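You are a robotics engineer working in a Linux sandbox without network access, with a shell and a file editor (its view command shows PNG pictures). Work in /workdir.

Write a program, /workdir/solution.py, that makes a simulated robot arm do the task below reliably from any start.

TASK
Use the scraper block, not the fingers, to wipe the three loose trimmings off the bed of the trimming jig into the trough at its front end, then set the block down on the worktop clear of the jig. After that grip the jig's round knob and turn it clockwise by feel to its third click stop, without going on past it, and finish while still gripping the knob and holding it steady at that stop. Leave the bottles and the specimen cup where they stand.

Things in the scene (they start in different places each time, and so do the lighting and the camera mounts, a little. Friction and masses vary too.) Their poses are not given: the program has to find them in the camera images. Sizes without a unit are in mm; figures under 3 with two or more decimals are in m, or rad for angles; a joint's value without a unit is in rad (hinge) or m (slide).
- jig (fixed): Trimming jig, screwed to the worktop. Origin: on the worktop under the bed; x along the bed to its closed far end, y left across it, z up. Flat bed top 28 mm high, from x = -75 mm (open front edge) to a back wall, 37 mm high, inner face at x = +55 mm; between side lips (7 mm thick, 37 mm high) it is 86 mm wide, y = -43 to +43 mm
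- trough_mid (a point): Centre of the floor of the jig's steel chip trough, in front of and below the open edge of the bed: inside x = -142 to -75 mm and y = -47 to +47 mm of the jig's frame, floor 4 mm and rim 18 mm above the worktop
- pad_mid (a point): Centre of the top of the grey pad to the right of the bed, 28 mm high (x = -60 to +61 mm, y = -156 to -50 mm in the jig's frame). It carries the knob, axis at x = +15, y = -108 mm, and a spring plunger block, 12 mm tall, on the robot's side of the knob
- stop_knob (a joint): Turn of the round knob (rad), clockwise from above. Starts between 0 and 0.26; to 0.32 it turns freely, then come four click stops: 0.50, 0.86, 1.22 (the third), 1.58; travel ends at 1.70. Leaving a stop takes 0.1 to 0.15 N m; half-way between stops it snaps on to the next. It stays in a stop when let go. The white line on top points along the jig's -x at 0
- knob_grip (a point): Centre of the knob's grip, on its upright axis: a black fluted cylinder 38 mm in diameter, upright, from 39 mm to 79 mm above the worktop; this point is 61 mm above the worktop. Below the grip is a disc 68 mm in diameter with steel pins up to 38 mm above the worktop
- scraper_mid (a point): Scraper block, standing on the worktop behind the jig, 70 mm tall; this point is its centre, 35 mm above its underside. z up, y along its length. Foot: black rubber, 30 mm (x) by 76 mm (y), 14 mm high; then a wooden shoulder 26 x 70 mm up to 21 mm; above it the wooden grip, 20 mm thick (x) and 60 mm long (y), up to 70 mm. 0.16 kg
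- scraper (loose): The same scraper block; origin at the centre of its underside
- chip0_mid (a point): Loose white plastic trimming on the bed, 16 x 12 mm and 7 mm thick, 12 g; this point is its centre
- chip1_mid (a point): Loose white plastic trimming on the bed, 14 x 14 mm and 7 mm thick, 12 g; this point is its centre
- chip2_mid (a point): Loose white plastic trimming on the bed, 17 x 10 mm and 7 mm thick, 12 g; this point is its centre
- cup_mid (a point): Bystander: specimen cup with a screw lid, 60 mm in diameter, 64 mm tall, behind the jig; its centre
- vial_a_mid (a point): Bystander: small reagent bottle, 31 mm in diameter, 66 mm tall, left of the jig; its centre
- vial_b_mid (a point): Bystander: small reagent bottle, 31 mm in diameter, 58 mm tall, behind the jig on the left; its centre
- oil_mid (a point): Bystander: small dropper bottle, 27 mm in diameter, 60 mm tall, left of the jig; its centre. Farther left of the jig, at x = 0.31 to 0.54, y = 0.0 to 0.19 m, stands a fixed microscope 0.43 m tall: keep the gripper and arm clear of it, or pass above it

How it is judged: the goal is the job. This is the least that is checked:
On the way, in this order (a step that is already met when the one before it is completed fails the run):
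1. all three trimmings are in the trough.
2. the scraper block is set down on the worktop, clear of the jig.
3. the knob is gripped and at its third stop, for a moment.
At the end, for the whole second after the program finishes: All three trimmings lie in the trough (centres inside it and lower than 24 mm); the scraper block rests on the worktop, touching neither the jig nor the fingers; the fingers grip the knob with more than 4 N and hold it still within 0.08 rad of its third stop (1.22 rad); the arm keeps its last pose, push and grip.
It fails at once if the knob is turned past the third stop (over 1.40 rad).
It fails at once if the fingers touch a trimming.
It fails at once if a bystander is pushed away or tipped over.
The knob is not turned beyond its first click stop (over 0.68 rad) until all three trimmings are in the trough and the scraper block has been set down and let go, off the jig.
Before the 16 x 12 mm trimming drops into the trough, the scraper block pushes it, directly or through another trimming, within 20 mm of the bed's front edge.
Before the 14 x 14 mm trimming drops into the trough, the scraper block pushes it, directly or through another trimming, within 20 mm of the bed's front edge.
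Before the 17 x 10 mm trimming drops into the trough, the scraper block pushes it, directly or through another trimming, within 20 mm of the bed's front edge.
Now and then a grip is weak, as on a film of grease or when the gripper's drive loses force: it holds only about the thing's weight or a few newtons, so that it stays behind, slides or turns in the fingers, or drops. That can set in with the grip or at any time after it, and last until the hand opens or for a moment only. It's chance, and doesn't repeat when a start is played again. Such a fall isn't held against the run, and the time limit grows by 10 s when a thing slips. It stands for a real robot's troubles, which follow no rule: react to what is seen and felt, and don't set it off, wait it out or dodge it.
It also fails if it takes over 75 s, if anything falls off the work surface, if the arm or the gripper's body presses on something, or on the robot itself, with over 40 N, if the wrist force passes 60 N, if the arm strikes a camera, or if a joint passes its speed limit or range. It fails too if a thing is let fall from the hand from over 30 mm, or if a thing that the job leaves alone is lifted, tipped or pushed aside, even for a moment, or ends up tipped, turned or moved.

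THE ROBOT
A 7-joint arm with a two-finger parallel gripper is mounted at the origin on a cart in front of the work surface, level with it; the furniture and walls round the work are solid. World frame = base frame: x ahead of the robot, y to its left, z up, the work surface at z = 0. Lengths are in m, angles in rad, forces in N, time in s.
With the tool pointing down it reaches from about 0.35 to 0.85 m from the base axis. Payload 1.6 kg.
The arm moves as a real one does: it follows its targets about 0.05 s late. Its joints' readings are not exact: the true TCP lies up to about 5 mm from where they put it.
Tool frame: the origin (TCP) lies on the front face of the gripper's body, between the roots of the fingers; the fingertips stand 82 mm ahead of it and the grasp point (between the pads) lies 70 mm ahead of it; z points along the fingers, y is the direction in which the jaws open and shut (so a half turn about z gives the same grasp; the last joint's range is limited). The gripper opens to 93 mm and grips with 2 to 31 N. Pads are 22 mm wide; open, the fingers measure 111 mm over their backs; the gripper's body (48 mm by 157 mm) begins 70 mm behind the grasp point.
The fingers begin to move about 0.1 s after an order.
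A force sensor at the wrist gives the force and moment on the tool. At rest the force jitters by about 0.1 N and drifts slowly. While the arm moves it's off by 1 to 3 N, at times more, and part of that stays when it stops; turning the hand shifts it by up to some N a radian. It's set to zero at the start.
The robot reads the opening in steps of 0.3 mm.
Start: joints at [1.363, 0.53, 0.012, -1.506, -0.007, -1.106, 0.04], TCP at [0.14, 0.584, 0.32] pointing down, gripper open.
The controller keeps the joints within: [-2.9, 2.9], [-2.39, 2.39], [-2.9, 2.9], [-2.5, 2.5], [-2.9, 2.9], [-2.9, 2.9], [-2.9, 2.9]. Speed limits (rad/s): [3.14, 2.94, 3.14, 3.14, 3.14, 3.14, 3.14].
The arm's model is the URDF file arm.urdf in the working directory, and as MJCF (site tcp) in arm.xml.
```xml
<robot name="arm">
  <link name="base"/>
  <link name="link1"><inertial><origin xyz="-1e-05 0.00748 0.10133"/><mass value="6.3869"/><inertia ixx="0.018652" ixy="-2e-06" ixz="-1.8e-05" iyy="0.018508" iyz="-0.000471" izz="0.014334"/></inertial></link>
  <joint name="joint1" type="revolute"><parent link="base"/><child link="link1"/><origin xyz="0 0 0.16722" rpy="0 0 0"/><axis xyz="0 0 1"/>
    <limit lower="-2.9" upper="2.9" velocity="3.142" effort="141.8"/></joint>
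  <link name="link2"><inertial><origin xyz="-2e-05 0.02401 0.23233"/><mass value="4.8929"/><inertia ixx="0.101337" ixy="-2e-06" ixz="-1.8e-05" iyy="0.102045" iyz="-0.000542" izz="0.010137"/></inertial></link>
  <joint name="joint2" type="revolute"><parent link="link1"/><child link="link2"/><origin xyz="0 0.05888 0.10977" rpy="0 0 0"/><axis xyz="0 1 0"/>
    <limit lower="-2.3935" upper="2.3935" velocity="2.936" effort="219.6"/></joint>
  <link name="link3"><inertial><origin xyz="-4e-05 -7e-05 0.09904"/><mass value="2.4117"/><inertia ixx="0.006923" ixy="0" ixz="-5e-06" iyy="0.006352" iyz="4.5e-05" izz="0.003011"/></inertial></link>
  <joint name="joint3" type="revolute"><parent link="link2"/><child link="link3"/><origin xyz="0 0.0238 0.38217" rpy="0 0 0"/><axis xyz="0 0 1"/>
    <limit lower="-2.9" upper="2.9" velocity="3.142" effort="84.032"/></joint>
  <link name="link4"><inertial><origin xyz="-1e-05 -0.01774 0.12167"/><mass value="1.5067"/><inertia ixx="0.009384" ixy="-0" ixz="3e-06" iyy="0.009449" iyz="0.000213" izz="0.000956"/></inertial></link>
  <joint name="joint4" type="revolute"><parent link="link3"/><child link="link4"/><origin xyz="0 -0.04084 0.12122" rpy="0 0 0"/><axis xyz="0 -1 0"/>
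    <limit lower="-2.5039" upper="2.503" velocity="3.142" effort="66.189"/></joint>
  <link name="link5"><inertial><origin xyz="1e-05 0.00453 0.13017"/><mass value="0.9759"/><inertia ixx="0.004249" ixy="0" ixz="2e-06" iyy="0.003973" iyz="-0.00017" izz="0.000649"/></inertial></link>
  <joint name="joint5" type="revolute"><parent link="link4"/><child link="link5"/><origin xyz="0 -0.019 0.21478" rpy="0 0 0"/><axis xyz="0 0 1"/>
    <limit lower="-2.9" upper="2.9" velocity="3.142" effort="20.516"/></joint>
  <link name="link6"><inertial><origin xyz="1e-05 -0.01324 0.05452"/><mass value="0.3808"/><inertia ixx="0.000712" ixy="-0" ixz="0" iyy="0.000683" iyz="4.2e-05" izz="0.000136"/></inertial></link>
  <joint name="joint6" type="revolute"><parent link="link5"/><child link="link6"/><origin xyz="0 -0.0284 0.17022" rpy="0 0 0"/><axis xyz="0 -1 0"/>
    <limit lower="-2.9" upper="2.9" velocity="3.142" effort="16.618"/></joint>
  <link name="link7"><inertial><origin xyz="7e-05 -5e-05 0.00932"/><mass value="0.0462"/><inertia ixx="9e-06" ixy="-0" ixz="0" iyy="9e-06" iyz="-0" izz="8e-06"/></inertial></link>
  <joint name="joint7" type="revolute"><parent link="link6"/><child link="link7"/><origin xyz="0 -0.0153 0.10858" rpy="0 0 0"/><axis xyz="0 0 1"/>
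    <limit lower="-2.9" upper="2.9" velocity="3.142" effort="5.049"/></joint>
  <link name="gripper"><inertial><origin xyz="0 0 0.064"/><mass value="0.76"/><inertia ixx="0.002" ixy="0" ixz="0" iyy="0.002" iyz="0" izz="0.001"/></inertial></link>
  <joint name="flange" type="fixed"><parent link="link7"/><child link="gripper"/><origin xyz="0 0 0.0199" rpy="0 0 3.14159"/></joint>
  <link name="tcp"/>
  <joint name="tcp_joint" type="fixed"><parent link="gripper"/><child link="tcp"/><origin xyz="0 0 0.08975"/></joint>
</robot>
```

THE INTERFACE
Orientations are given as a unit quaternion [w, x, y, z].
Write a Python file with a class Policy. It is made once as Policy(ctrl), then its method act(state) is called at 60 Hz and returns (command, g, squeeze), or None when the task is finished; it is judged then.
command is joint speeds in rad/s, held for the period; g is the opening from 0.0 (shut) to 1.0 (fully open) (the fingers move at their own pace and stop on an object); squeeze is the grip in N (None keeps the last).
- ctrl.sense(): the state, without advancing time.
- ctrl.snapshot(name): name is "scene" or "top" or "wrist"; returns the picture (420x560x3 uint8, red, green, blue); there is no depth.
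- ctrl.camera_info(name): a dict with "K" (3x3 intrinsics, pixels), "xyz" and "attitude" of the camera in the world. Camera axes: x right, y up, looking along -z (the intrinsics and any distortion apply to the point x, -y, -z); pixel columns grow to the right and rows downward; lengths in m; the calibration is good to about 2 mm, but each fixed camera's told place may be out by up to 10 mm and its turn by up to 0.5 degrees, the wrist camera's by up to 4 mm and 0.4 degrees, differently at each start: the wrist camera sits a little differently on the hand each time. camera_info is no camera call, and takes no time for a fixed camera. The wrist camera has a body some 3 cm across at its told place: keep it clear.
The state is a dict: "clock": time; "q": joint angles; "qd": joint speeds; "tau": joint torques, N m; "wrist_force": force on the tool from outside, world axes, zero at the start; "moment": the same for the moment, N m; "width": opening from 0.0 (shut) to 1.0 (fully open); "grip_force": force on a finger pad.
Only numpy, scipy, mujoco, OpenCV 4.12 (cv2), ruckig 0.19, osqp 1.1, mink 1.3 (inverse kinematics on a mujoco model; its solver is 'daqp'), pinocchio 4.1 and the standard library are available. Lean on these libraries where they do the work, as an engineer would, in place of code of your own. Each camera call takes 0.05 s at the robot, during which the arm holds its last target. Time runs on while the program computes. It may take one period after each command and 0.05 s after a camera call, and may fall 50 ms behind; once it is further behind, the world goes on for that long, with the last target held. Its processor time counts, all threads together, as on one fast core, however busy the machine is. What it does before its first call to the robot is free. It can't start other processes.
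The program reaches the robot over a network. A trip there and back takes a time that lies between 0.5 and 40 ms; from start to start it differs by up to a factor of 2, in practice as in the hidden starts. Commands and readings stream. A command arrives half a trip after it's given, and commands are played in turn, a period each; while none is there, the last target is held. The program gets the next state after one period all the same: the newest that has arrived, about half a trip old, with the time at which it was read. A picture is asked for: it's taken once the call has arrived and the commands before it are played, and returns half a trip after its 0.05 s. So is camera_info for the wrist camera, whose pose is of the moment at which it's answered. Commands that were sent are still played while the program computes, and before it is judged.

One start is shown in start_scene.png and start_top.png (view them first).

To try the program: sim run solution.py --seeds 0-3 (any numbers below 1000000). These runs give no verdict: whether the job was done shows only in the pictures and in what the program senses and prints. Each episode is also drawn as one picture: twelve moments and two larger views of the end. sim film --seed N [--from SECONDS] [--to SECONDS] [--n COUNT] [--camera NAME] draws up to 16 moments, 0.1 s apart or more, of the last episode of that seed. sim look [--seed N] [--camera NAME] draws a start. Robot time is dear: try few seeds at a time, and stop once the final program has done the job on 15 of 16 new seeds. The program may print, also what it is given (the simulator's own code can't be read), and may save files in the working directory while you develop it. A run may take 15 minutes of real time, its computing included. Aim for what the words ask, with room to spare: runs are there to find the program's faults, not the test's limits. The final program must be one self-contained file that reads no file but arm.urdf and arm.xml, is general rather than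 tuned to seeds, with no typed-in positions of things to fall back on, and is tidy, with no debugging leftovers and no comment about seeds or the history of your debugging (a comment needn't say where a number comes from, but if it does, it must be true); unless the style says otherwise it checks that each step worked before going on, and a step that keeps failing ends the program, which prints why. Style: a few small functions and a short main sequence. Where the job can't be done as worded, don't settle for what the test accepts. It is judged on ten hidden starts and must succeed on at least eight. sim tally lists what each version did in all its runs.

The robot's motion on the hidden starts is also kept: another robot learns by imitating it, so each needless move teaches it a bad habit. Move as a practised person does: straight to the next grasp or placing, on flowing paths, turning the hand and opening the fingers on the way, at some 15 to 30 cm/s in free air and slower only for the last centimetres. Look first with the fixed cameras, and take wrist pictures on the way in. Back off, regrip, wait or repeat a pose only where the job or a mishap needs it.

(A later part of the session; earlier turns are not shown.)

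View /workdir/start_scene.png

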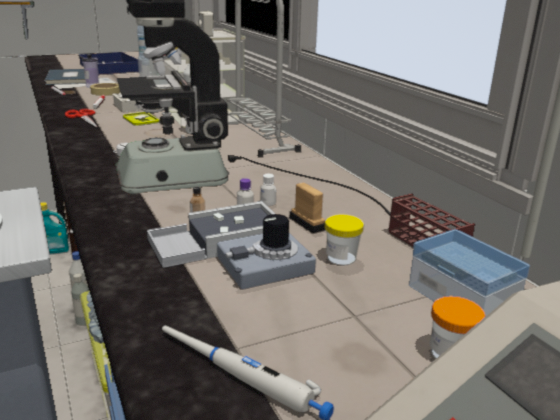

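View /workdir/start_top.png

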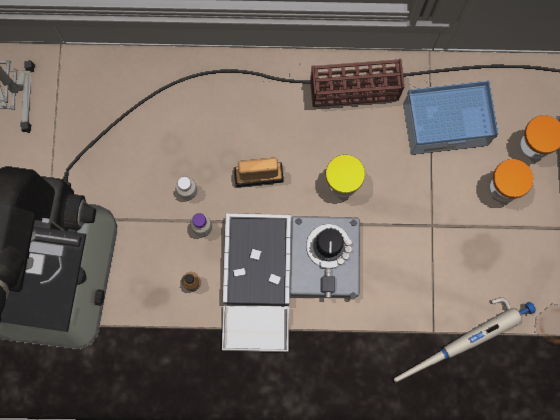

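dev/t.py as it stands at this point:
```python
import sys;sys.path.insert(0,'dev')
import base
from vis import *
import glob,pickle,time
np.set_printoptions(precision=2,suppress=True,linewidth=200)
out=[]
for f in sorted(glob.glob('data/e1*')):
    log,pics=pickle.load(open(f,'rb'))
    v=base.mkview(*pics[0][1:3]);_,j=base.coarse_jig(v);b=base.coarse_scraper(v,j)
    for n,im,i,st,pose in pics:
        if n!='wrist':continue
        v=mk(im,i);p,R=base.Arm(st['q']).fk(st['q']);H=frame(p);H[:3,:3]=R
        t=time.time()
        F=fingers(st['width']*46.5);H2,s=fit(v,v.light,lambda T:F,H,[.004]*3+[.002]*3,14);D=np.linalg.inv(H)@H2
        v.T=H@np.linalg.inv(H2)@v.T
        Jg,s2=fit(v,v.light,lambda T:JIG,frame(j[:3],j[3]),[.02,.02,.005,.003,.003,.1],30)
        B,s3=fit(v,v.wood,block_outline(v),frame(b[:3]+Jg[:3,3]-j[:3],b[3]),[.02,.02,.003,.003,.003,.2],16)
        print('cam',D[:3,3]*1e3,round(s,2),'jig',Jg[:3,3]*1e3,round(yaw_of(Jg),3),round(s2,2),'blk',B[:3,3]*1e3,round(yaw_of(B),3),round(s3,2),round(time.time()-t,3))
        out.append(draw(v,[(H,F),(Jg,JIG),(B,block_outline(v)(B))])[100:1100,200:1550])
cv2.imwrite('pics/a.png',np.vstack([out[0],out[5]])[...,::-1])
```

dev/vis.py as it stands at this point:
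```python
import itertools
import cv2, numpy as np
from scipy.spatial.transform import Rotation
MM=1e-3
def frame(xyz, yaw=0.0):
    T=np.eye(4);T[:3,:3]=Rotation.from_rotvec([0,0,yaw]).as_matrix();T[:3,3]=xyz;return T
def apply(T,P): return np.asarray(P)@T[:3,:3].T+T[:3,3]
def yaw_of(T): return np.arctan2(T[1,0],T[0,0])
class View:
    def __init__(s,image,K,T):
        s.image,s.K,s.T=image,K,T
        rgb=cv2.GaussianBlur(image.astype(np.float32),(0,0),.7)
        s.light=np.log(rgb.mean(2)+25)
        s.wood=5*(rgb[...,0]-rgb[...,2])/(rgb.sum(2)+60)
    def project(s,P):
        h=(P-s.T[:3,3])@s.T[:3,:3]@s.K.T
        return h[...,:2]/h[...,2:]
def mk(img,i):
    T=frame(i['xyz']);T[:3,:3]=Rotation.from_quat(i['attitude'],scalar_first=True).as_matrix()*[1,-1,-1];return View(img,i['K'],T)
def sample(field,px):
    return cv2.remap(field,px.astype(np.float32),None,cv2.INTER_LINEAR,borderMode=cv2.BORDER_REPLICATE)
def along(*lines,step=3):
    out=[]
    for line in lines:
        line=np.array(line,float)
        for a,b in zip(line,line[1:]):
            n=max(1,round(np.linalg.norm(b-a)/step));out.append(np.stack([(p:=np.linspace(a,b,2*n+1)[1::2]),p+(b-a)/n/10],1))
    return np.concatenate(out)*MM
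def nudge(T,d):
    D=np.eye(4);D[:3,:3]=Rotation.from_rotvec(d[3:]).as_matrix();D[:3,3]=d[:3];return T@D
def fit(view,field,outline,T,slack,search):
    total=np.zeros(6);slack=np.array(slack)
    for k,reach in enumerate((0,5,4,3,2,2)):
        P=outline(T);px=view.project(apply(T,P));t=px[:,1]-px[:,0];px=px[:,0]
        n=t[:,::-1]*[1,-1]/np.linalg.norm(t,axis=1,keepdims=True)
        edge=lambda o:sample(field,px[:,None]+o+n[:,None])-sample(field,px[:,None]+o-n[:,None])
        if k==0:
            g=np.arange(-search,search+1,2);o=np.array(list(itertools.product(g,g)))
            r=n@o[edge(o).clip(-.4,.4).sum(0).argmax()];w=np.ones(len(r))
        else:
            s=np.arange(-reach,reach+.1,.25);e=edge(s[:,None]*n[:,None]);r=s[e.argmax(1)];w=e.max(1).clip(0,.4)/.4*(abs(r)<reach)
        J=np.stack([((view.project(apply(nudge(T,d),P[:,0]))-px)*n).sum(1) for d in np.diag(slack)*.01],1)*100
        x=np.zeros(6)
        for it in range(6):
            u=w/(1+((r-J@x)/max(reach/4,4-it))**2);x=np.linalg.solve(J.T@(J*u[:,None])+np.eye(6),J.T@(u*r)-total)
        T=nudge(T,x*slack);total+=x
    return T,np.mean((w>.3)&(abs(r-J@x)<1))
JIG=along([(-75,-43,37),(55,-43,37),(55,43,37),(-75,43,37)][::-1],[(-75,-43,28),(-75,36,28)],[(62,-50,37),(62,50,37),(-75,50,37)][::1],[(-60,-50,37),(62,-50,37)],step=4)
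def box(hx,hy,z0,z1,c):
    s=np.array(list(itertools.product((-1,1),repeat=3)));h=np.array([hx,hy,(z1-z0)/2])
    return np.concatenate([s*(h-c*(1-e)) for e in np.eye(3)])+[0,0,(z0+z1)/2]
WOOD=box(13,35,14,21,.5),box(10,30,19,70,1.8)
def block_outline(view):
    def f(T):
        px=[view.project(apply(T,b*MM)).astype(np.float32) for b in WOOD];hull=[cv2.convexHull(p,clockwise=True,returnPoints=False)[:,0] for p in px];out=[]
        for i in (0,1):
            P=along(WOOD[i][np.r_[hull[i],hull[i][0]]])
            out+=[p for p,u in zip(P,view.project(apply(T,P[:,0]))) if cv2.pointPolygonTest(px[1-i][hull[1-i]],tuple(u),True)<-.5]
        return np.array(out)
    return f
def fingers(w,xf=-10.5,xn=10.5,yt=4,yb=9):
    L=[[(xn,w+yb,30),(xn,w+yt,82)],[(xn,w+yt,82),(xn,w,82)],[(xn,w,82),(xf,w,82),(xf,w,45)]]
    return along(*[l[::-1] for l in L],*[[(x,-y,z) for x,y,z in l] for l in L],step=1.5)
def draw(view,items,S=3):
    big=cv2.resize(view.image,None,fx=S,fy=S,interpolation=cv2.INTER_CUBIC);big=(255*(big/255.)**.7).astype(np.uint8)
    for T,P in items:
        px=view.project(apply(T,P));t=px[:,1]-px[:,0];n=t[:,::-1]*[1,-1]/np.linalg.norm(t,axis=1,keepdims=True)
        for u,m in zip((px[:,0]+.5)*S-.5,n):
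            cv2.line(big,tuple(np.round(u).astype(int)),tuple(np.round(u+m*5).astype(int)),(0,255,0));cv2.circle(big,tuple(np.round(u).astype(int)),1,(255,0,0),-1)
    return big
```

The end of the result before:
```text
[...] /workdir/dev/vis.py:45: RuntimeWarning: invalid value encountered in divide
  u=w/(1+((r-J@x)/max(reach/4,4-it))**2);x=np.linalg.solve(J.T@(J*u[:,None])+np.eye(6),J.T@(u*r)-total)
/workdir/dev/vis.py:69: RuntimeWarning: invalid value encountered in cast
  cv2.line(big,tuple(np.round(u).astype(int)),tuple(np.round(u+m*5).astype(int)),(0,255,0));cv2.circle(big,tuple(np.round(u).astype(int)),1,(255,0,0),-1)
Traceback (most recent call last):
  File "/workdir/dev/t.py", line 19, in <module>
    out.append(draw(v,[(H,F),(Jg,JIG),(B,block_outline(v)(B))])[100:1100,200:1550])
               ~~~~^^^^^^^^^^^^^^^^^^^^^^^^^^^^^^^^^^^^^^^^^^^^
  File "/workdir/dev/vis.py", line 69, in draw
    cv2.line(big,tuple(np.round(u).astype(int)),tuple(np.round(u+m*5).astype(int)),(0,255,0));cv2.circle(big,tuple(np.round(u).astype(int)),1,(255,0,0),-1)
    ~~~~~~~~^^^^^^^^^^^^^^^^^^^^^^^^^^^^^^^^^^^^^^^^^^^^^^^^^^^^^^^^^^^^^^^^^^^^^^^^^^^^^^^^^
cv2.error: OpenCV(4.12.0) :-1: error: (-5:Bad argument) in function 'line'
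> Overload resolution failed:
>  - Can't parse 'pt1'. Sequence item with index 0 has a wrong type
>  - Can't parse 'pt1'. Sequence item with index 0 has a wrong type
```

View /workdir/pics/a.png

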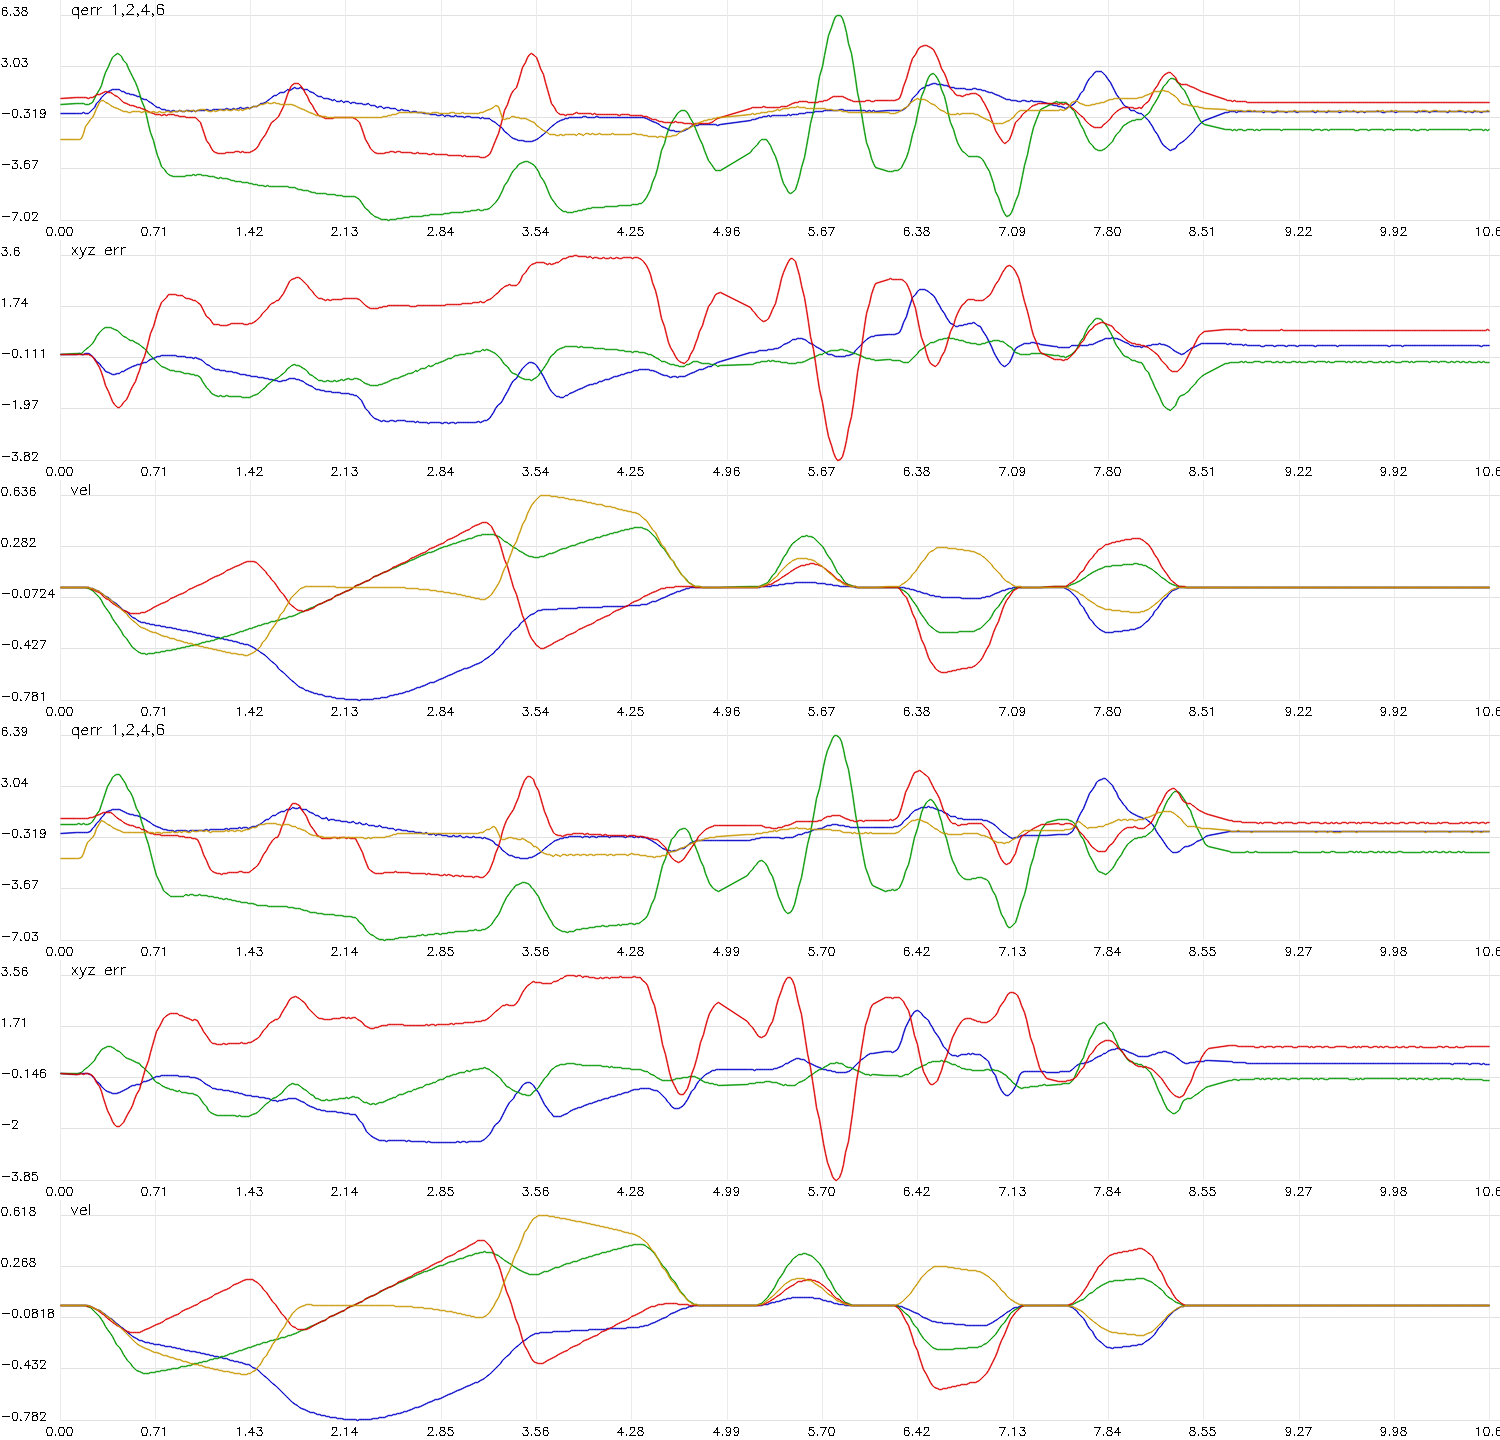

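```bash
cd /workdir; sed -i 's|max(reach/4,4-it)|max(.7,4-it)|' dev/vis.py; python3 dev/t.py
```

View /workdir/pics/a.png

```text
cam [ 2.93  3.04 -0.95] 0.74 jig [ 491.67 -222.83   -2.05] -0.101 0.84 blk [ 606.93 -238.84   -5.36] -0.451 0.89 0.026
cam [ 2.79  3.03 -0.92] 0.77 jig [ 491.75 -222.46   -1.53] -0.102 0.84 blk [ 606.58 -238.48   -3.45] -0.451 0.89 0.024
cam [ 2.87  3.05 -0.87] 0.73 jig [ 490.96 -223.76   -1.81] -0.102 0.77 blk [ 607.54 -239.23   -5.55] -0.451 0.87 0.024
cam [ 2.65  2.89 -0.21] 0.6 jig [ 491.41 -222.04   -3.14] -0.104 0.34 blk [ 606.99 -238.65   -2.92] -0.441 0.97 0.024
cam [ 2.53  2.89 -0.23] 0.43 jig [ 492.54 -223.43   -1.45] -0.103 0.51 blk [ 608.72 -238.94   -3.06] -0.462 0.35 0.025
cam [-0.13  3.34 -5.78] 0.68 jig [ 475.22 -252.89   -2.27] -0.063 0.86 blk [ 605.56 -255.3    -5.01] -0.212 0.98 0.025
cam [-0.16  3.41 -5.88] 0.7 jig [ 475.38 -252.77   -1.81] -0.062 0.83 blk [ 605.29 -254.86   -3.88] -0.209 0.98 0.027
cam [-0.26  3.37 -5.86] 0.62 jig [ 475.15 -253.65   -2.17] -0.062 0.82 blk [ 606.84 -255.33   -5.07] -0.214 0.94 0.026
cam [-0.12  3.2  -5.19] 0.64 jig [ 494.94 -254.53   -0.73] -0.062 0.33 blk [ 605.73 -254.35   -2.99] -0.216 0.97 0.026
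cam [-0.45  3.13 -5.42] 0.51 jig [ 475.99 -253.81   -1.46] -0.061 0.61 blk [ 606.8  -255.22   -2.58] -0.198 0.38 0.025
```

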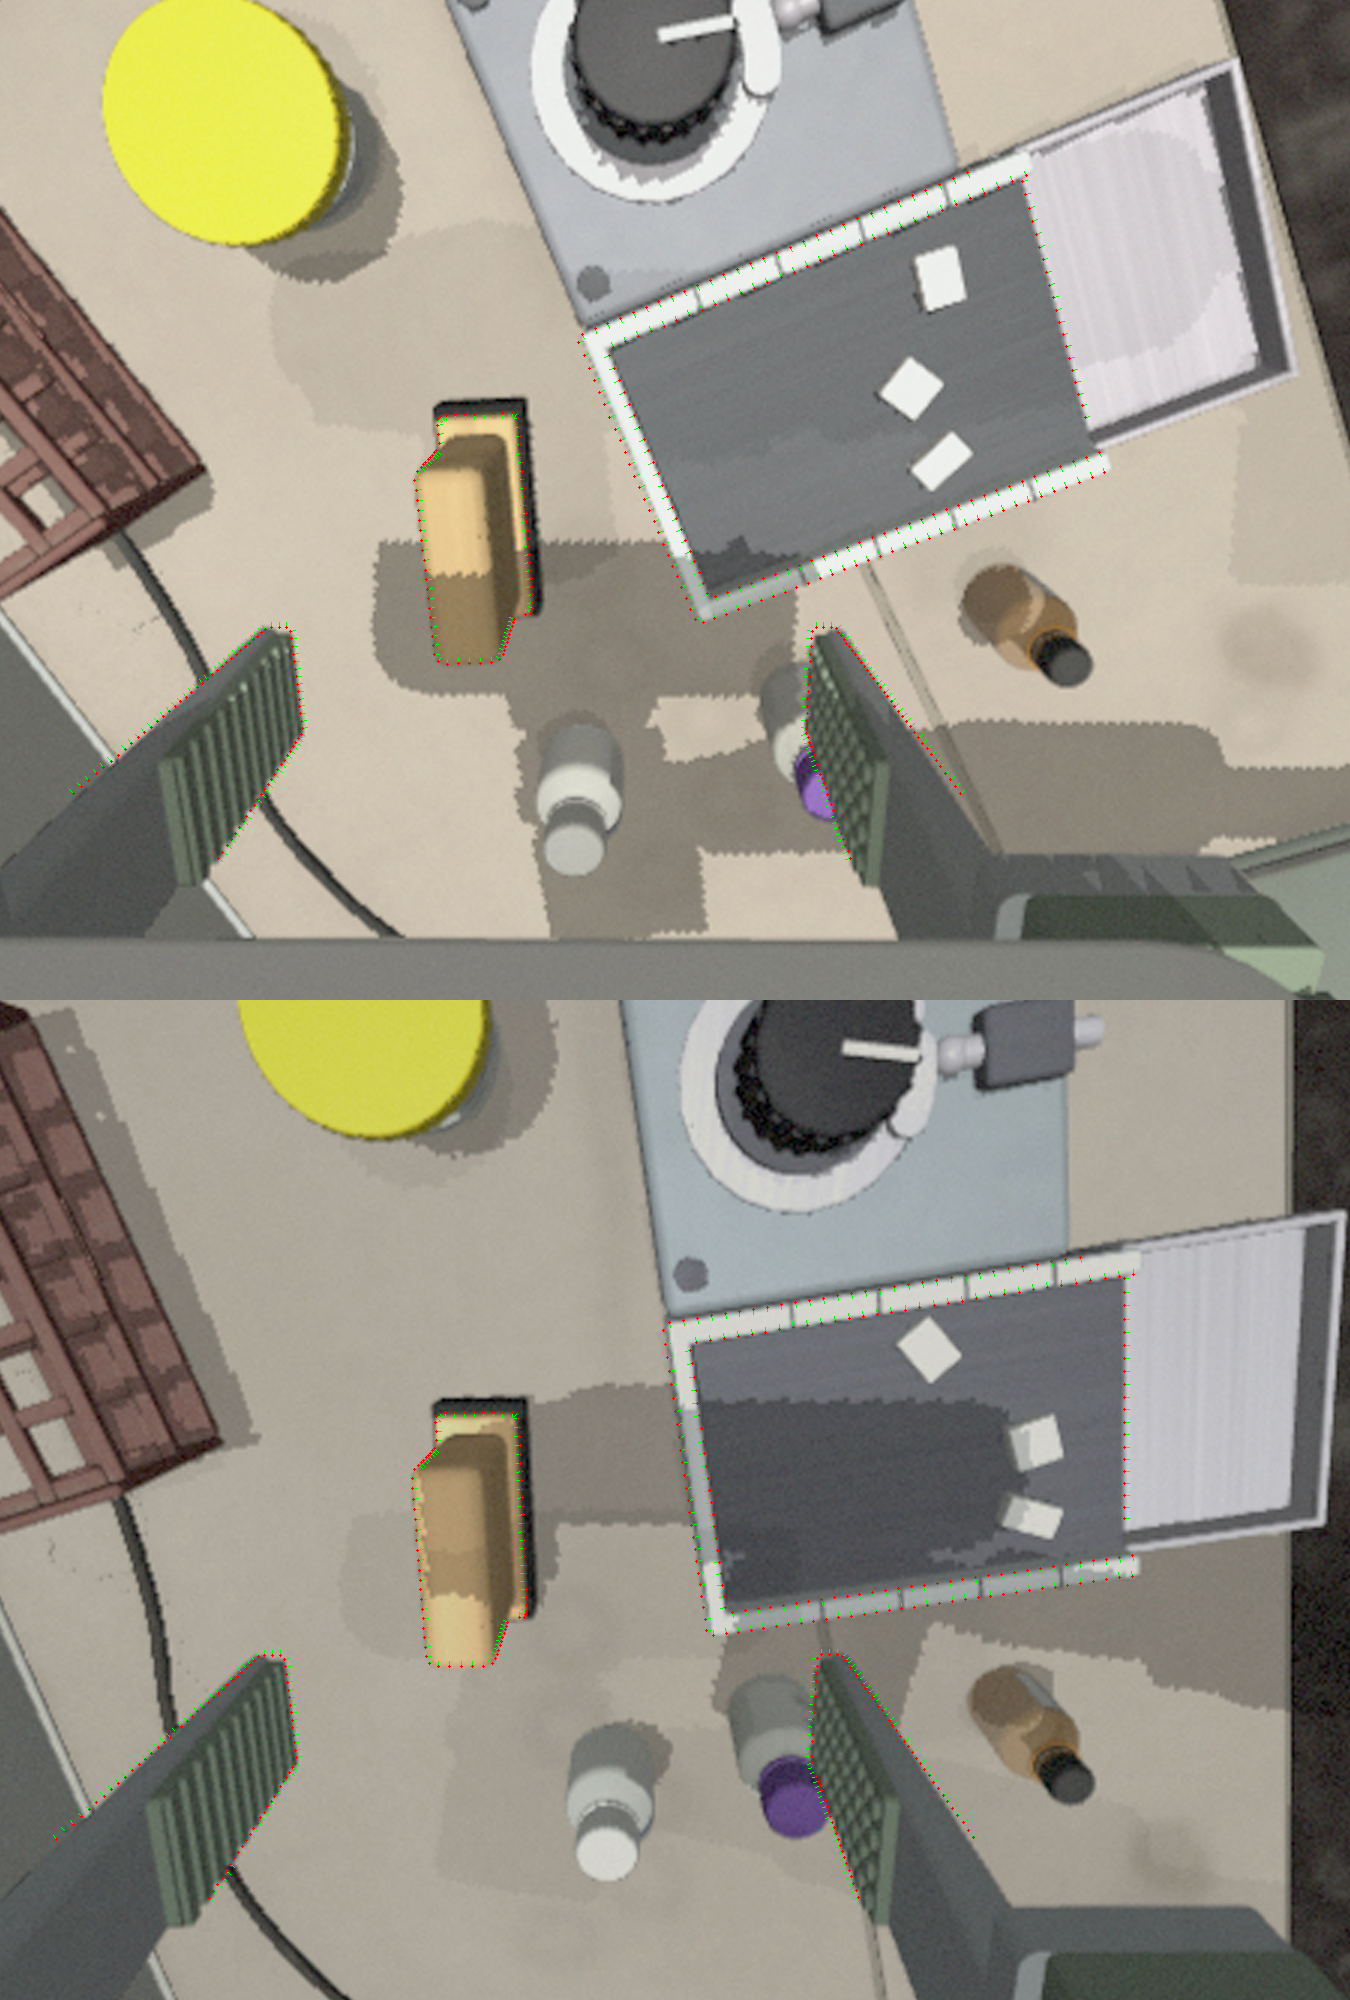

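```bash
cd /workdir; cat > solution.py <<'E'
"""Wipe the trimmings into the trough with the scraper block, then turn the knob to its third stop.

A pose is (x, y, z, yaw), a frame is a 4x4 matrix. The hand's frame sits at the grasp point with
z up and x along the jaws, so it is parallel to the block's frame when the block is held.
Steps that move the robot are generators that yield one joint-speed command per period.
"""
import itertools
from collections import deque

import cv2
import mujoco
import numpy as np
from ruckig import InputParameter, Ruckig, Trajectory
from scipy.spatial.transform import Rotation

DT = 1 / 60
MM = 1e-3
FAST, CARRY, WIPE, SLOW = 0.3, 0.2, 0.12, 0.06      # m/s
STROKE = 93 * MM
SQUEEZE = 28
GRIP_HEIGHT = 37 * MM       # grasp point above the block's underside
CARRY_HEIGHT = 46 * MM      # block's underside when it crosses the jig's wall
WIPE_HEIGHT = 29.5 * MM     # block's underside when it skims the bed
KNOB = np.array([15, -108, 61]) * MM
STOPS = np.array([0.50, 0.86, 1.22])
TCP_TO_HAND = np.array([[0, -1, 0, 0], [-1, 0, 0, 0], [0, 0, -1, 70 * MM], [0, 0, 0, 1.0]])


class Failed(Exception):
    """The job cannot go on."""


class Slipped(Exception):
    """The block no longer sits in the fingers as it was gripped."""


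# ---------------------------------------------------------------- geometry

def frame(xyz, rotvec=(0, 0, 0)):
    T = np.eye(4)
    T[:3, :3], T[:3, 3] = Rotation.from_rotvec(rotvec).as_matrix(), xyz
    return T


def apply(T, points):
    return np.asarray(points) @ T[:3, :3].T + T[:3, 3]


def pose_of(T, point=(0, 0, 0)):
    return np.r_[apply(T, point), np.arctan2(T[1, 0], T[0, 0])]


def level(pose):
    return frame(pose[:3], (0, 0, pose[3]))


def up(pose, height):
    return pose + [0, 0, height, 0]


def edge_points(*lines, step=3):
    """Pairs of close points along polylines (mm) whose brighter side is on the left in a picture."""
    pairs = []
    for line in lines:
        for a, b in itertools.pairwise(np.array(line, float)):
            n = max(1, round(np.linalg.norm(b - a) / step))
            points = np.linspace(a, b, 2 * n + 1)[1::2]
            pairs.append(np.stack([points, points + (b - a) / n / 10], 1))
    return np.concatenate(pairs) * MM


def bevelled_box(size, height, bevel):
    """Corners (mm) of a box whose centre is at the given height."""
    signs = np.array(list(itertools.product((-1, 1), repeat=3)))
    return np.vstack([signs * (np.divide(size, 2) - bevel * (1 - e)) for e in np.eye(3)]) + [0, 0, height]


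JIG_EDGES = edge_points([(-75, 43, 37), (55, 43, 37), (55, -43, 37), (-75, -43, 37)],
                        [(-75, -43, 28), (-75, 36, 28)],
                        [(-60, -50, 37), (62, -50, 37), (62, 50, 37), (-75, 50, 37)], step=4)
FINGER = [(55, -10.5, 40), (50.5, -10.5, -12), (46.5, -10.5, -12), (46.5, 10.5, -12), (46.5, 10.5, 25)]
FINGER_EDGES = edge_points(FINGER, np.multiply(FINGER[::-1], [-1, 1, 1]), step=1.5)
WOOD = bevelled_box((26, 70, 7), 17.5, 0.8), bevelled_box((20, 60, 51), 44.5, 2)


# ---------------------------------------------------------------- vision

class View:
    """A picture with the frame of its camera (x right, y down, z ahead)."""

    def __init__(self, image, K, T):
        self.K, self.T = K, T
        red, green, blue = cv2.split(cv2.GaussianBlur(image.astype(np.float32), (0, 0), 0.7))
        self.light = (red + green + blue) / 300
        self.wood = 5 * (red - blue) / (red + green + blue + 100)

    def project(self, points):
        rays = (points - self.T[:3, 3]) @ self.T[:3, :3] @ self.K.T
        return rays[..., :2] / rays[..., 2:]

    def plan(self, field, T, xs, ys, z):
        """The field as seen on the plane at height z of frame T, and the grid's points in T."""
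        grid = np.stack(np.broadcast_arrays(xs[:, None], ys, z), -1) * MM
        return sample(field, self.project(apply(T, grid))), grid


def sample(field, pixels):
    return cv2.remap(field, pixels.astype(np.float32), None, cv2.INTER_LINEAR)


def fit(view, field, edges_at, T, slack, search):
    """Move frame T until the model's edges lie on steps of the field; also gives the share that do.

    slack is how far T may be out (3 shifts, 3 turns), search the same in pixels.
    """
    moved = np.zeros(6)
    for reach in (None, 5, 4, 3, 2, 2):
        edges = edges_at(T)
        pixels, ahead = view.project(apply(T, edges)).transpose(1, 0, 2)
        normal = (ahead - pixels)[:, ::-1] * [1, -1]
        normal /= np.linalg.norm(normal, axis=1, keepdims=True)
        if reach:
            steps = np.arange(-reach, reach + 0.1, 0.25)
            shifts = steps[:, None] * normal[:, None]
        else:
            shifts = np.array(list(itertools.product(range(-search, search + 1, 2), repeat=2)))
        rise = (sample(field, (pixels + normal)[:, None] + shifts)
                - sample(field, (pixels - normal)[:, None] + shifts))
        if reach:
            gap = steps[rise.argmax(1)]
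            trust = rise.max(1).clip(0, 0.3) / 0.3 * (abs(gap) < reach)
        else:
            gap, trust = normal @ shifts[rise.clip(-0.3, 0.3).sum(0).argmax()], 1
        J = np.stack([((view.project(apply(T @ frame(d[:3], d[3:]), edges[:, 0])) - pixels) * normal).sum(1)
                      for d in np.diag(slack) / 100], 1) * 100
        step = np.zeros(6)
        for scale in (4, 2, 1, 0.7, 0.7):
            weighted = J.T * trust / (1 + ((gap - J @ step) / scale) ** 2)
            step = np.linalg.solve(weighted @ J + np.eye(6), weighted @ gap - moved)
        moved += step
        T = T @ frame(*np.split(step * slack, 2))
    return T, np.mean((trust > 0.3) & (abs(gap - J @ step) < 1))


def fit_block(view, guess, slack, search):
    """Fit the outline of the block's two wooden parts."""
    def outline(T):
        corners = [view.project(apply(T, part * MM)).astype(np.float32) for part in WOOD]
        hulls = [cv2.convexHull(c, clockwise=True, returnPoints=False)[:, 0] for c in corners]
        edges = []
        for i, part in enumerate(WOOD):
            pairs, other = edge_points(part[np.r_[hulls[i], hulls[i][0]]]), corners[1 - i][hulls[1 - i]]
            edges += [pair for pair, pixel in zip(pairs, view.project(apply(T, pairs[:, 0])))
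                      if cv2.pointPolygonTest(other, tuple(pixel), True) < -0.5]
        return np.array(edges)
    return fit(view, view.wood, outline, guess, slack, search)


def spot_jig(view):
    """Rough frame of the jig: the best match of a dark bed and knob with bright lips and trough."""
    plan, grid = view.plan(view.light, np.eye(4), np.arange(150, 900, 2.5), np.arange(-650, 200, 2.5), 33)
    u, v = np.mgrid[-62:63, -62:63] * 2.5
    best = []
    for yaw in np.arange(-0.8, 0.81, 0.05):
        x, y = u * np.cos(yaw) + v * np.sin(yaw), v * np.cos(yaw) - u * np.sin(yaw)
        pattern = np.select([(abs(x + 10) < 65) & (abs(y) < 43), (abs(x + 6.5) < 68.5) & (abs(y) < 50),
                             (abs(x + 108) < 33) & (abs(y) < 47), np.hypot(x - 15, y + 108) < 19],
                            [-1, 1.5, 0.8, -1]).astype(np.float32)
        _, score, _, (col, row) = cv2.minMaxLoc(cv2.matchTemplate(plan, pattern, cv2.TM_CCOEFF_NORMED))
        best.append((score, *grid[row + 62, col + 62, :2], 0, yaw))
    return level(np.array(max(best)[1:]))


def blobs(mask, grid):
    """The points of each connected patch of a mask."""
    count, labels = cv2.connectedComponents(mask.astype(np.uint8))
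    return [grid[labels == i] for i in range(1, count)]


def long_axis(points):
    return np.linalg.eigh(np.cov(points[:, :2].T))[1][:, 1]


def spot_block(view, jig):
    """Rough frame of the block: the wood-coloured patch behind the jig most like it in length and area."""
    plan, grid = view.plan(view.wood, jig, np.arange(62, 260, 1.5), np.arange(-150, 150, 1.5), 45)
    patches = [p for p in blobs(plan > np.median(plan) + 0.3, grid) if len(p) > 200]
    if not patches:
        raise Failed("the scraper block is not to be seen")
    wood = min(patches, key=lambda p: np.linalg.norm(np.linalg.eigvalsh(np.cov(p[:, :2].T)) ** 0.5 / MM - [8, 19]))
    dx, dy = long_axis(wood)
    return jig @ frame([*wood.mean(0)[:2], 0], (0, 0, np.arctan(-dx / dy)))


def trimmings_on_bed(view, jig):
    """The points of each white patch on the bed, in the jig's frame."""
    plan, grid = view.plan(view.light, jig, np.arange(-71, 52), np.arange(-40, 41), 35)
    bed = cv2.morphologyEx(plan, cv2.MORPH_OPEN, np.ones((25, 25)))
    white = cv2.morphologyEx((plan > 1.6 * bed + 0.1).astype(np.uint8), cv2.MORPH_OPEN, np.ones((5, 5)))
    return [p for p in blobs(white, grid) if len(p) > 60]


def knob_angle(view, jig):
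    """The knob's turn, from the direction of the white line on its top."""
    span = np.arange(-16, 16.1, 0.4)
    plan, grid = view.plan(view.light, jig @ frame([*KNOB[:2], 0]), span, span, 79)
    top = np.hypot(grid[..., 0], grid[..., 1]) < 16 * MM
    line = max(blobs(top & (plan > 1.6 * np.median(plan) + 0.25), grid), key=len, default=[])
    if not 100 < len(line) < 700:
        raise Failed("the knob's white line is not to be seen")
    axis = long_axis(line)
    dx, dy = axis * np.sign(axis @ line.mean(0)[:2])
    return np.arctan2(dy, -dx)


# ---------------------------------------------------------------- motion

def path(start, legs):
    """Poses, a period apart, along straight legs (pose, speed), each begun while the last slows down."""
    pieces, end, last_ramp, corner = [], 0, 0, start
    for pose, speed in legs:
        length = max(np.linalg.norm((pose - corner) * [1, 1, 1, 0.15]), 1e-5)
        limits, profile = InputParameter(1), Trajectory(1)
        limits.current_position, limits.target_position = [0], [length]
        limits.max_velocity, limits.max_acceleration, limits.max_jerk = [speed], [0.7], [4]
        Ruckig(1).calculate(limits, profile)
        ramp = min(profile.duration - length / speed, profile.duration / 2)
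        begin = end - min(ramp, last_ramp)
        pieces.append((begin, profile, (pose - corner) / length))
        end, last_ramp, corner = begin + profile.duration, ramp, pose
    for t in np.arange(DT, end + DT, DT):
        yield start + sum(way * profile.at_time(np.clip(t - begin, 0, profile.duration))[0][0]
                          for begin, profile, way in pieces)


class Robot:
    """The arm with its hand pointing down, the gripper and the cameras."""

    def __init__(self, ctrl):
        self.model = mujoco.MjModel.from_xml_path("arm.xml")
        self.data = mujoco.MjData(self.model)
        self.ctrl, self.state = ctrl, ctrl.sense()
        self.opening, self.q = STROKE, np.array(self.state["q"])
        self.pose = pose_of(self.hand())
        self.pose[3] %= 2 * np.pi
        self.sent = deque([self.pose] * 5, maxlen=5)        # the arm is about this many periods late
        self.trim = np.zeros(3)
        self.mount_error = np.eye(4)

    def hand(self, q=None):
        self.data.qpos[:] = self.state["q"] if q is None else q
        mujoco.mj_kinematics(self.model, self.data)
        tcp = frame(self.data.site_xpos[0])
        tcp[:3, :3] = self.data.site_xmat[0].reshape(3, 3)
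        return tcp @ TCP_TO_HAND

    def width(self):
        return self.state["width"] * STROKE

    def force(self):
        return np.array(self.state["wrist_force"])

    def command(self, pose):
        """Joint speeds that bring the hand to the pose in one period; joint 3 stays as it is."""
        goal, q, J, free = level(pose + np.r_[self.trim, 0]), self.q.copy(), np.zeros((6, 7)), [0, 1, 3, 4, 5, 6]
        for _ in range(2):
            hand = self.hand(q)
            mujoco.mj_comPos(self.model, self.data)
            mujoco.mj_jac(self.model, self.data, J[:3], J[3:], hand[:3, 3].copy(), self.model.site_bodyid[0])
            turn = Rotation.from_matrix(goal[:3, :3] @ hand[:3, :3].T).as_rotvec()
            q[free] += np.linalg.solve(J[:, free], np.r_[goal[:3, 3] - hand[:3, 3], turn])
        speeds = (q - self.q) / DT
        speeds /= max(1, abs(speeds).max() / 2)
        self.q, self.pose = self.q + speeds * DT, pose
        self.sent.append(pose)
        return speeds

    def follow(self, pose):
        """As command, and trims away the arm's sag across the direction of travel."""
        error, way = self.sent[0][:3] - self.hand()[:3, 3], (self.sent[1] - self.sent[0])[:3] / DT
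        error -= way * (way @ error) / (way @ way + 0.01 ** 2)
        self.trim = np.clip(self.trim + 3 * error * DT, -4 * MM, 4 * MM)
        return self.command(pose)

    def move(self, *legs, until=lambda: False):
        """Run along the legs; gives True if the condition cut the move short."""
        for pose in path(self.pose, legs):
            if until():
                return True
            yield self.follow(pose)
        return False

    def hold(self, seconds):
        for _ in range(round(seconds / DT)):
            yield self.command(self.pose)

    def look(self, name="wrist"):
        image, info = self.ctrl.snapshot(name), self.ctrl.camera_info(name)
        self.state = self.ctrl.sense()
        T = frame(info["xyz"], Rotation.from_quat(info["attitude"], scalar_first=True).as_rotvec())
        T = T @ np.diag([1, -1, -1, 1])
        return View(image, info["K"], T @ self.mount_error if name == "wrist" else T)
E
cp solution.py dev/lib1.py
cat > dev/ex2.py <<'E'

import pickle,os
def job(r):
    top=r.look('top');jig=spot_jig(top);block=spot_block(top,jig)
    look=pose_of(block);look[:2]+=.25*(jig[:2,3]-look[:2]);look[2]=.16
    yield from r.move((np.array([.25,.34,.49,2.2]),FAST),(np.array([look[0]-.05,-.12,.49,look[3]+.8]),FAST),(look,FAST))
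    v=r.look();H=r.hand()
    H2,s=fit(v,v.light,lambda T:FINGER_EDGES,H,[.004]*3+[.002]*3,14)
    r.mount_error=np.linalg.inv(v.T)@H@np.linalg.inv(H2)@v.T;v.T=v.T@r.mount_error
    j2,s2=fit(v,v.light,lambda T:JIG_EDGES,jig,[.02,.02,.005,.003,.003,.1],30)
    b=block.copy();b[:3,3]+=j2[:3,3]-jig[:3,3];jig=level(pose_of(j2))
    block,s3=fit_block(v,b,[.02,.02,.0005,.003,.003,.2],16)
    chips=trimmings_on_bed(v,jig)
    print((np.linalg.inv(H)@H2)[:3,3]*1e3,s,s2,s3,pose_of(jig),pose_of(block),[(c.mean(0)[:2]*1e3,len(c)) for c in chips],knob_angle(v,jig))
    home=pose_of(block);home[2]=jig[2,3];g=up(home,GRIP_HEIGHT)
    r.opening=.045
    yield from r.move((up(g,.055),FAST),(up(g,.015),.15),(g,SLOW))
    r.opening=0
    yield from r.hold(.6)
    def inhand():
        v=r.look();H=r.hand();B,s=fit_block(v,H@frame([0,0,-GRIP_HEIGHT]),[.001,.005,.02,.1,.01,.01],10)
        D=np.linalg.inv(H)@B;print('held',D[:3,3]*1e3,Rotation.from_matrix(D[:3,:3]).as_rotvec(),s,r.width(),r.state['grip_force']);return D,v
    inhand()
    yield from r.move((up(g,CARRY_HEIGHT),CARRY))
    D,v=inhand()
    if abs(D[2,3]+GRIP_HEIGHT)>.005: return
    x=(max(c[:,0].max() for c in chips)+.055)/2
    at=lambda x,z:pose_of(jig,(x,-D[1,3],z+GRIP_HEIGHT))
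    yield from r.move((at(x,CARRY_HEIGHT),CARRY),(at(x,WIPE_HEIGHT),SLOW),(at(-.064,WIPE_HEIGHT),WIPE),(at(-.064,CARRY_HEIGHT),SLOW))
    D,v=inhand();print(len(trimmings_on_bed(v,jig)))
    if abs(D[2,3]+GRIP_HEIGHT)>.005: return
    yield from r.move((up(g,CARRY_HEIGHT),CARRY),(up(g,.01),WIPE))
    f0=r.force()
    print((yield from r.move((up(g,-.008),.03),until=lambda:r.force()[2]-f0[2]>4)),(r.hand()[2,3]-g[2])*1e3)
    r.opening=.058
    yield from r.hold(.3)
    inhand()
    k=pose_of(jig,KNOB)
    yield from r.move((up(g,.075),CARRY),(up(k,.05),CARRY),(up(k,.015),.15),(k,SLOW))
    r.look()
    r.opening=0
    yield from r.hold(.6)
    a=knob_angle(r.look(),jig);print('knob',a)
    for p in path(r.pose,[(r.pose-[0,0,0,1.22-a],.09)]): yield r.command(p)
    yield from r.hold(.3)
    print('knob',knob_angle(r.look(),jig))
class Policy:
    def __init__(s,ctrl): s.r=Robot(ctrl);s.gen=job(s.r)
    def act(s,st):
        s.r.state=st;v=next(s.gen,None)
        return None if v is None else (v,s.r.opening/STROKE,SQUEEZE)
E
cat > dev/wrap.py <<'E'

import pickle as _pk, os as _os, time as _tm, traceback as _tb
np.set_printoptions(precision=3,suppress=True,linewidth=200)
_P=Policy
class _C:
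    def __init__(s,c): s.c=c;s.pics=[]
    def sense(s):
        st=s.c.sense()
        if s.pics and len(s.pics[-1])==3: s.pics[-1].append(st)
        return st
    def snapshot(s,n): im=s.c.snapshot(n);s.pics.append([n,im]);return im
    def camera_info(s,n):
        i=s.c.camera_info(n)
        if s.pics and len(s.pics[-1])==2: s.pics[-1].append(i)
        return i
class Policy:
    def __init__(s,c): s.c=_C(c);s.p=_P(s.c);s.log=[];s.r=[v for v in vars(s.p).values() if isinstance(v,Robot)][0]
    def act(s,st):
        try: o=s.p.act(st)
        except Exception: print(_tb.format_exc());o=None
        if o is None:
            fn='/workdir/data/r_%d.pkl'%_os.getpid();_pk.dump((s.log,s.c.pics),open(fn,'wb'));print(fn)
        else: s.log.append((st,s.r.pose.copy(),s.r.q.copy(),o[1]))
        return o
E
cat dev/lib1.py dev/ex2.py dev/wrap.py > dev/p.py
cat > dev/t.py <<'E'
import sys;sys.path.insert(0,'dev')
from lib1 import *
import glob,pickle,time
np.set_printoptions(precision=3,suppress=True,linewidth=200)
def mk(im,i): return View(im,i['K'],frame(i['xyz'],Rotation.from_quat(i['attitude'],scalar_first=True).as_rotvec())@np.diag([1,-1,-1,1]))
d=pickle.load(open(glob.glob('data/g0*')[0],'rb'))
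for s in range(1,24):
    v=mk(cv2.imread(f'pics/look_{s}.png')[...,::-1],d['top_info']);t=time.time();j=spot_jig(v);b=spot_block(v,j);t=time.time()-t
    j2,s2=fit(v,v.light,lambda T:JIG_EDGES,j,[.02,.02,.02,.003,.003,.1],4)
    print(s,pose_of(j),pose_of(np.linalg.inv(j)@b),round(s2,2),[(np.round(c[:,0].max()*1e3),np.round(abs(c[:,1]).max()*1e3)) for c in trimmings_on_bed(v,j2)].__repr__().replace('np.float64',''),round(t,3))
log,pics=pickle.load(open('data/e1_1290.pkl','rb'));n,im,i,st,pose=pics[1];v=mk(im,i)
class C:
    def sense(s):return st
H=Robot(C()).hand();H2,s=fit(v,v.light,lambda T:FINGER_EDGES,H,[.004]*3+[.002]*3,14);print(np.linalg.inv(H)@H2,s)
E
python3 dev/t.py
```

```text
1 [ 0.49  -0.203  0.     0.2  ] [ 0.116 -0.006  0.    -0.111] 0.85 [((-32.0), (35.0)), ((-21.0), (8.0)), ((-11.0), (37.0))] 0.067
2 [ 0.465 -0.258  0.    -0.15 ] [ 0.119  0.008  0.    -0.377] 0.91 [((-24.0), (34.0)), ((-16.0), (8.0)), ((6.0), (37.0))] 0.059
3 [ 0.45  -0.268  0.     0.05 ] [ 0.115 -0.005  0.    -0.294] 0.82 [((-25.0), (37.0)), ((-17.0), (8.0)), ((-3.0), (36.0))] 0.057
4 [ 0.473 -0.235  0.    -0.15 ] [ 0.123 -0.005  0.    -0.297] 0.81 [((-16.0), (8.0)), ((4.0), (33.0)), ((7.0), (37.0))] 0.059
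5 [ 0.48  -0.223  0.    -0.1  ] [ 0.115 -0.004  0.    -0.396] 0.86 [((-35.0), (32.0)), ((-18.0), (33.0)), ((-16.0), (9.0))] 0.055
6 [ 0.482 -0.247  0.    -0.1  ] [ 0.129  0.007  0.    -0.156] 0.81 [((-37.0), (9.0)), ((-34.0), (31.0)), ((-7.0), (36.0))] 0.054
7 [ 0.49  -0.195  0.    -0.1  ] [0.118 0.014 0.    0.199] 0.87 [((-25.0), (7.0)), ((-2.0), (35.0)), ((10.0), (34.0))] 0.056
8 [ 0.453 -0.205  0.     0.15 ] [ 0.124 -0.008  0.    -0.141] 0.91 [((-32.0), (35.0)), ((-28.0), (8.0)), ((-25.0), (35.0))] 0.053
9 [ 0.492 -0.273  0.     0.1  ] [0.122 0.015 0.    0.309] 0.85 [((-34.0), (34.0)), ((-36.0), (8.0)), ((-24.0), (36.0))] 0.055
10 [ 0.497 -0.242  0.    -0.1  ] [ 0.12  -0.017  0.     0.224] 0.93 [((-29.0), (35.0)), ((-17.0), (32.0)), ((-10.0), (8.0))] 0.056
11 [ 0.427 -0.247  0.    -0.2  ] [ 0.114  0.015  0.    -0.348] 0.91 [((-5.0), (34.0)), ((-6.0), (8.0)), ((7.0), (33.0))] 0.053
12 [ 0.455 -0.205  0.    -0.15 ] [ 0.115 -0.014  0.    -0.36 ] 0.94 [((-32.0), (8.0)), ((-17.0), (38.0)), ((4.0), (31.0))] 0.053
13 [ 0.508 -0.228  0.    -0.1  ] [ 0.116  0.018  0.    -0.425] 0.86 [((-32.0), (7.0)), ((-12.0), (30.0)), ((4.0), (32.0))] 0.056
14 [ 0.473 -0.253  0.     0.15 ] [ 0.123 -0.001  0.     0.144] 0.9 [((-26.0), (37.0)), ((-14.0), (34.0)), ((-7.0), (8.0))] 0.056
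15 [ 0.48 -0.23  0.   -0.2 ] [ 0.127 -0.014  0.    -0.194] 0.87 [((-19.0), (31.0)), ((-16.0), (31.0)), ((-12.0), (9.0))] 0.056
16 [ 0.48  -0.255  0.    -0.05 ] [ 0.12  -0.021  0.     0.236] 0.81 [((-34.0), (33.0)), ((-29.0), (8.0)), ((-8.0), (34.0))] 0.057
17 [ 0.503 -0.27   0.    -0.05 ] [ 0.121 -0.004  0.     0.082] 0.86 [((-35.0), (10.0)), ((-13.0), (36.0)), ((-5.0), (38.0))] 0.057
18 [ 0.465 -0.24   0.    -0.15 ] [ 0.124 -0.001  0.    -0.001] 0.85 [((-16.0), (38.0)), ((-3.0), (36.0)), ((4.0), (9.0))] 0.057
19 [ 0.46  -0.212  0.    -0.15 ] [ 0.116  0.005  0.    -0.056] 0.89 [((-21.0), (31.0)), ((-18.0), (8.0)), ((-16.0), (34.0))] 0.057
20 [ 0.458 -0.233  0.     0.   ] [ 0.119 -0.015  0.     0.382] 0.94 [((-23.0), (10.0)), ((-6.0), (37.0)), ((0.0), (32.0))] 0.061
21 [ 0.468 -0.223  0.    -0.2  ] [ 0.126  0.015  0.    -0.406] 0.79 [((-27.0), (32.0)), ((7.0), (34.0)), ((9.0), (8.0))] 0.061
22 [ 0.443 -0.265  0.     0.05 ] [0.119 0.017 0.    0.221] 0.85 [((-34.0), (33.0)), ((-17.0), (31.0)), ((-15.0), (7.0))] 0.06
23 [ 0.49  -0.215  0.    -0.2  ] [ 0.12   0.014  0.    -0.27 ] 0.91 [((-32.0), (8.0)), ((-13.0), (37.0)), ((-4.0), (36.0))] 0.059
[[ 1.     0.     0.    -0.003]
 [-0.     1.     0.001 -0.003]
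 [-0.    -0.001  1.     0.001]
 [ 0.     0.     0.     1.   ]] 0.7402597402597403
```

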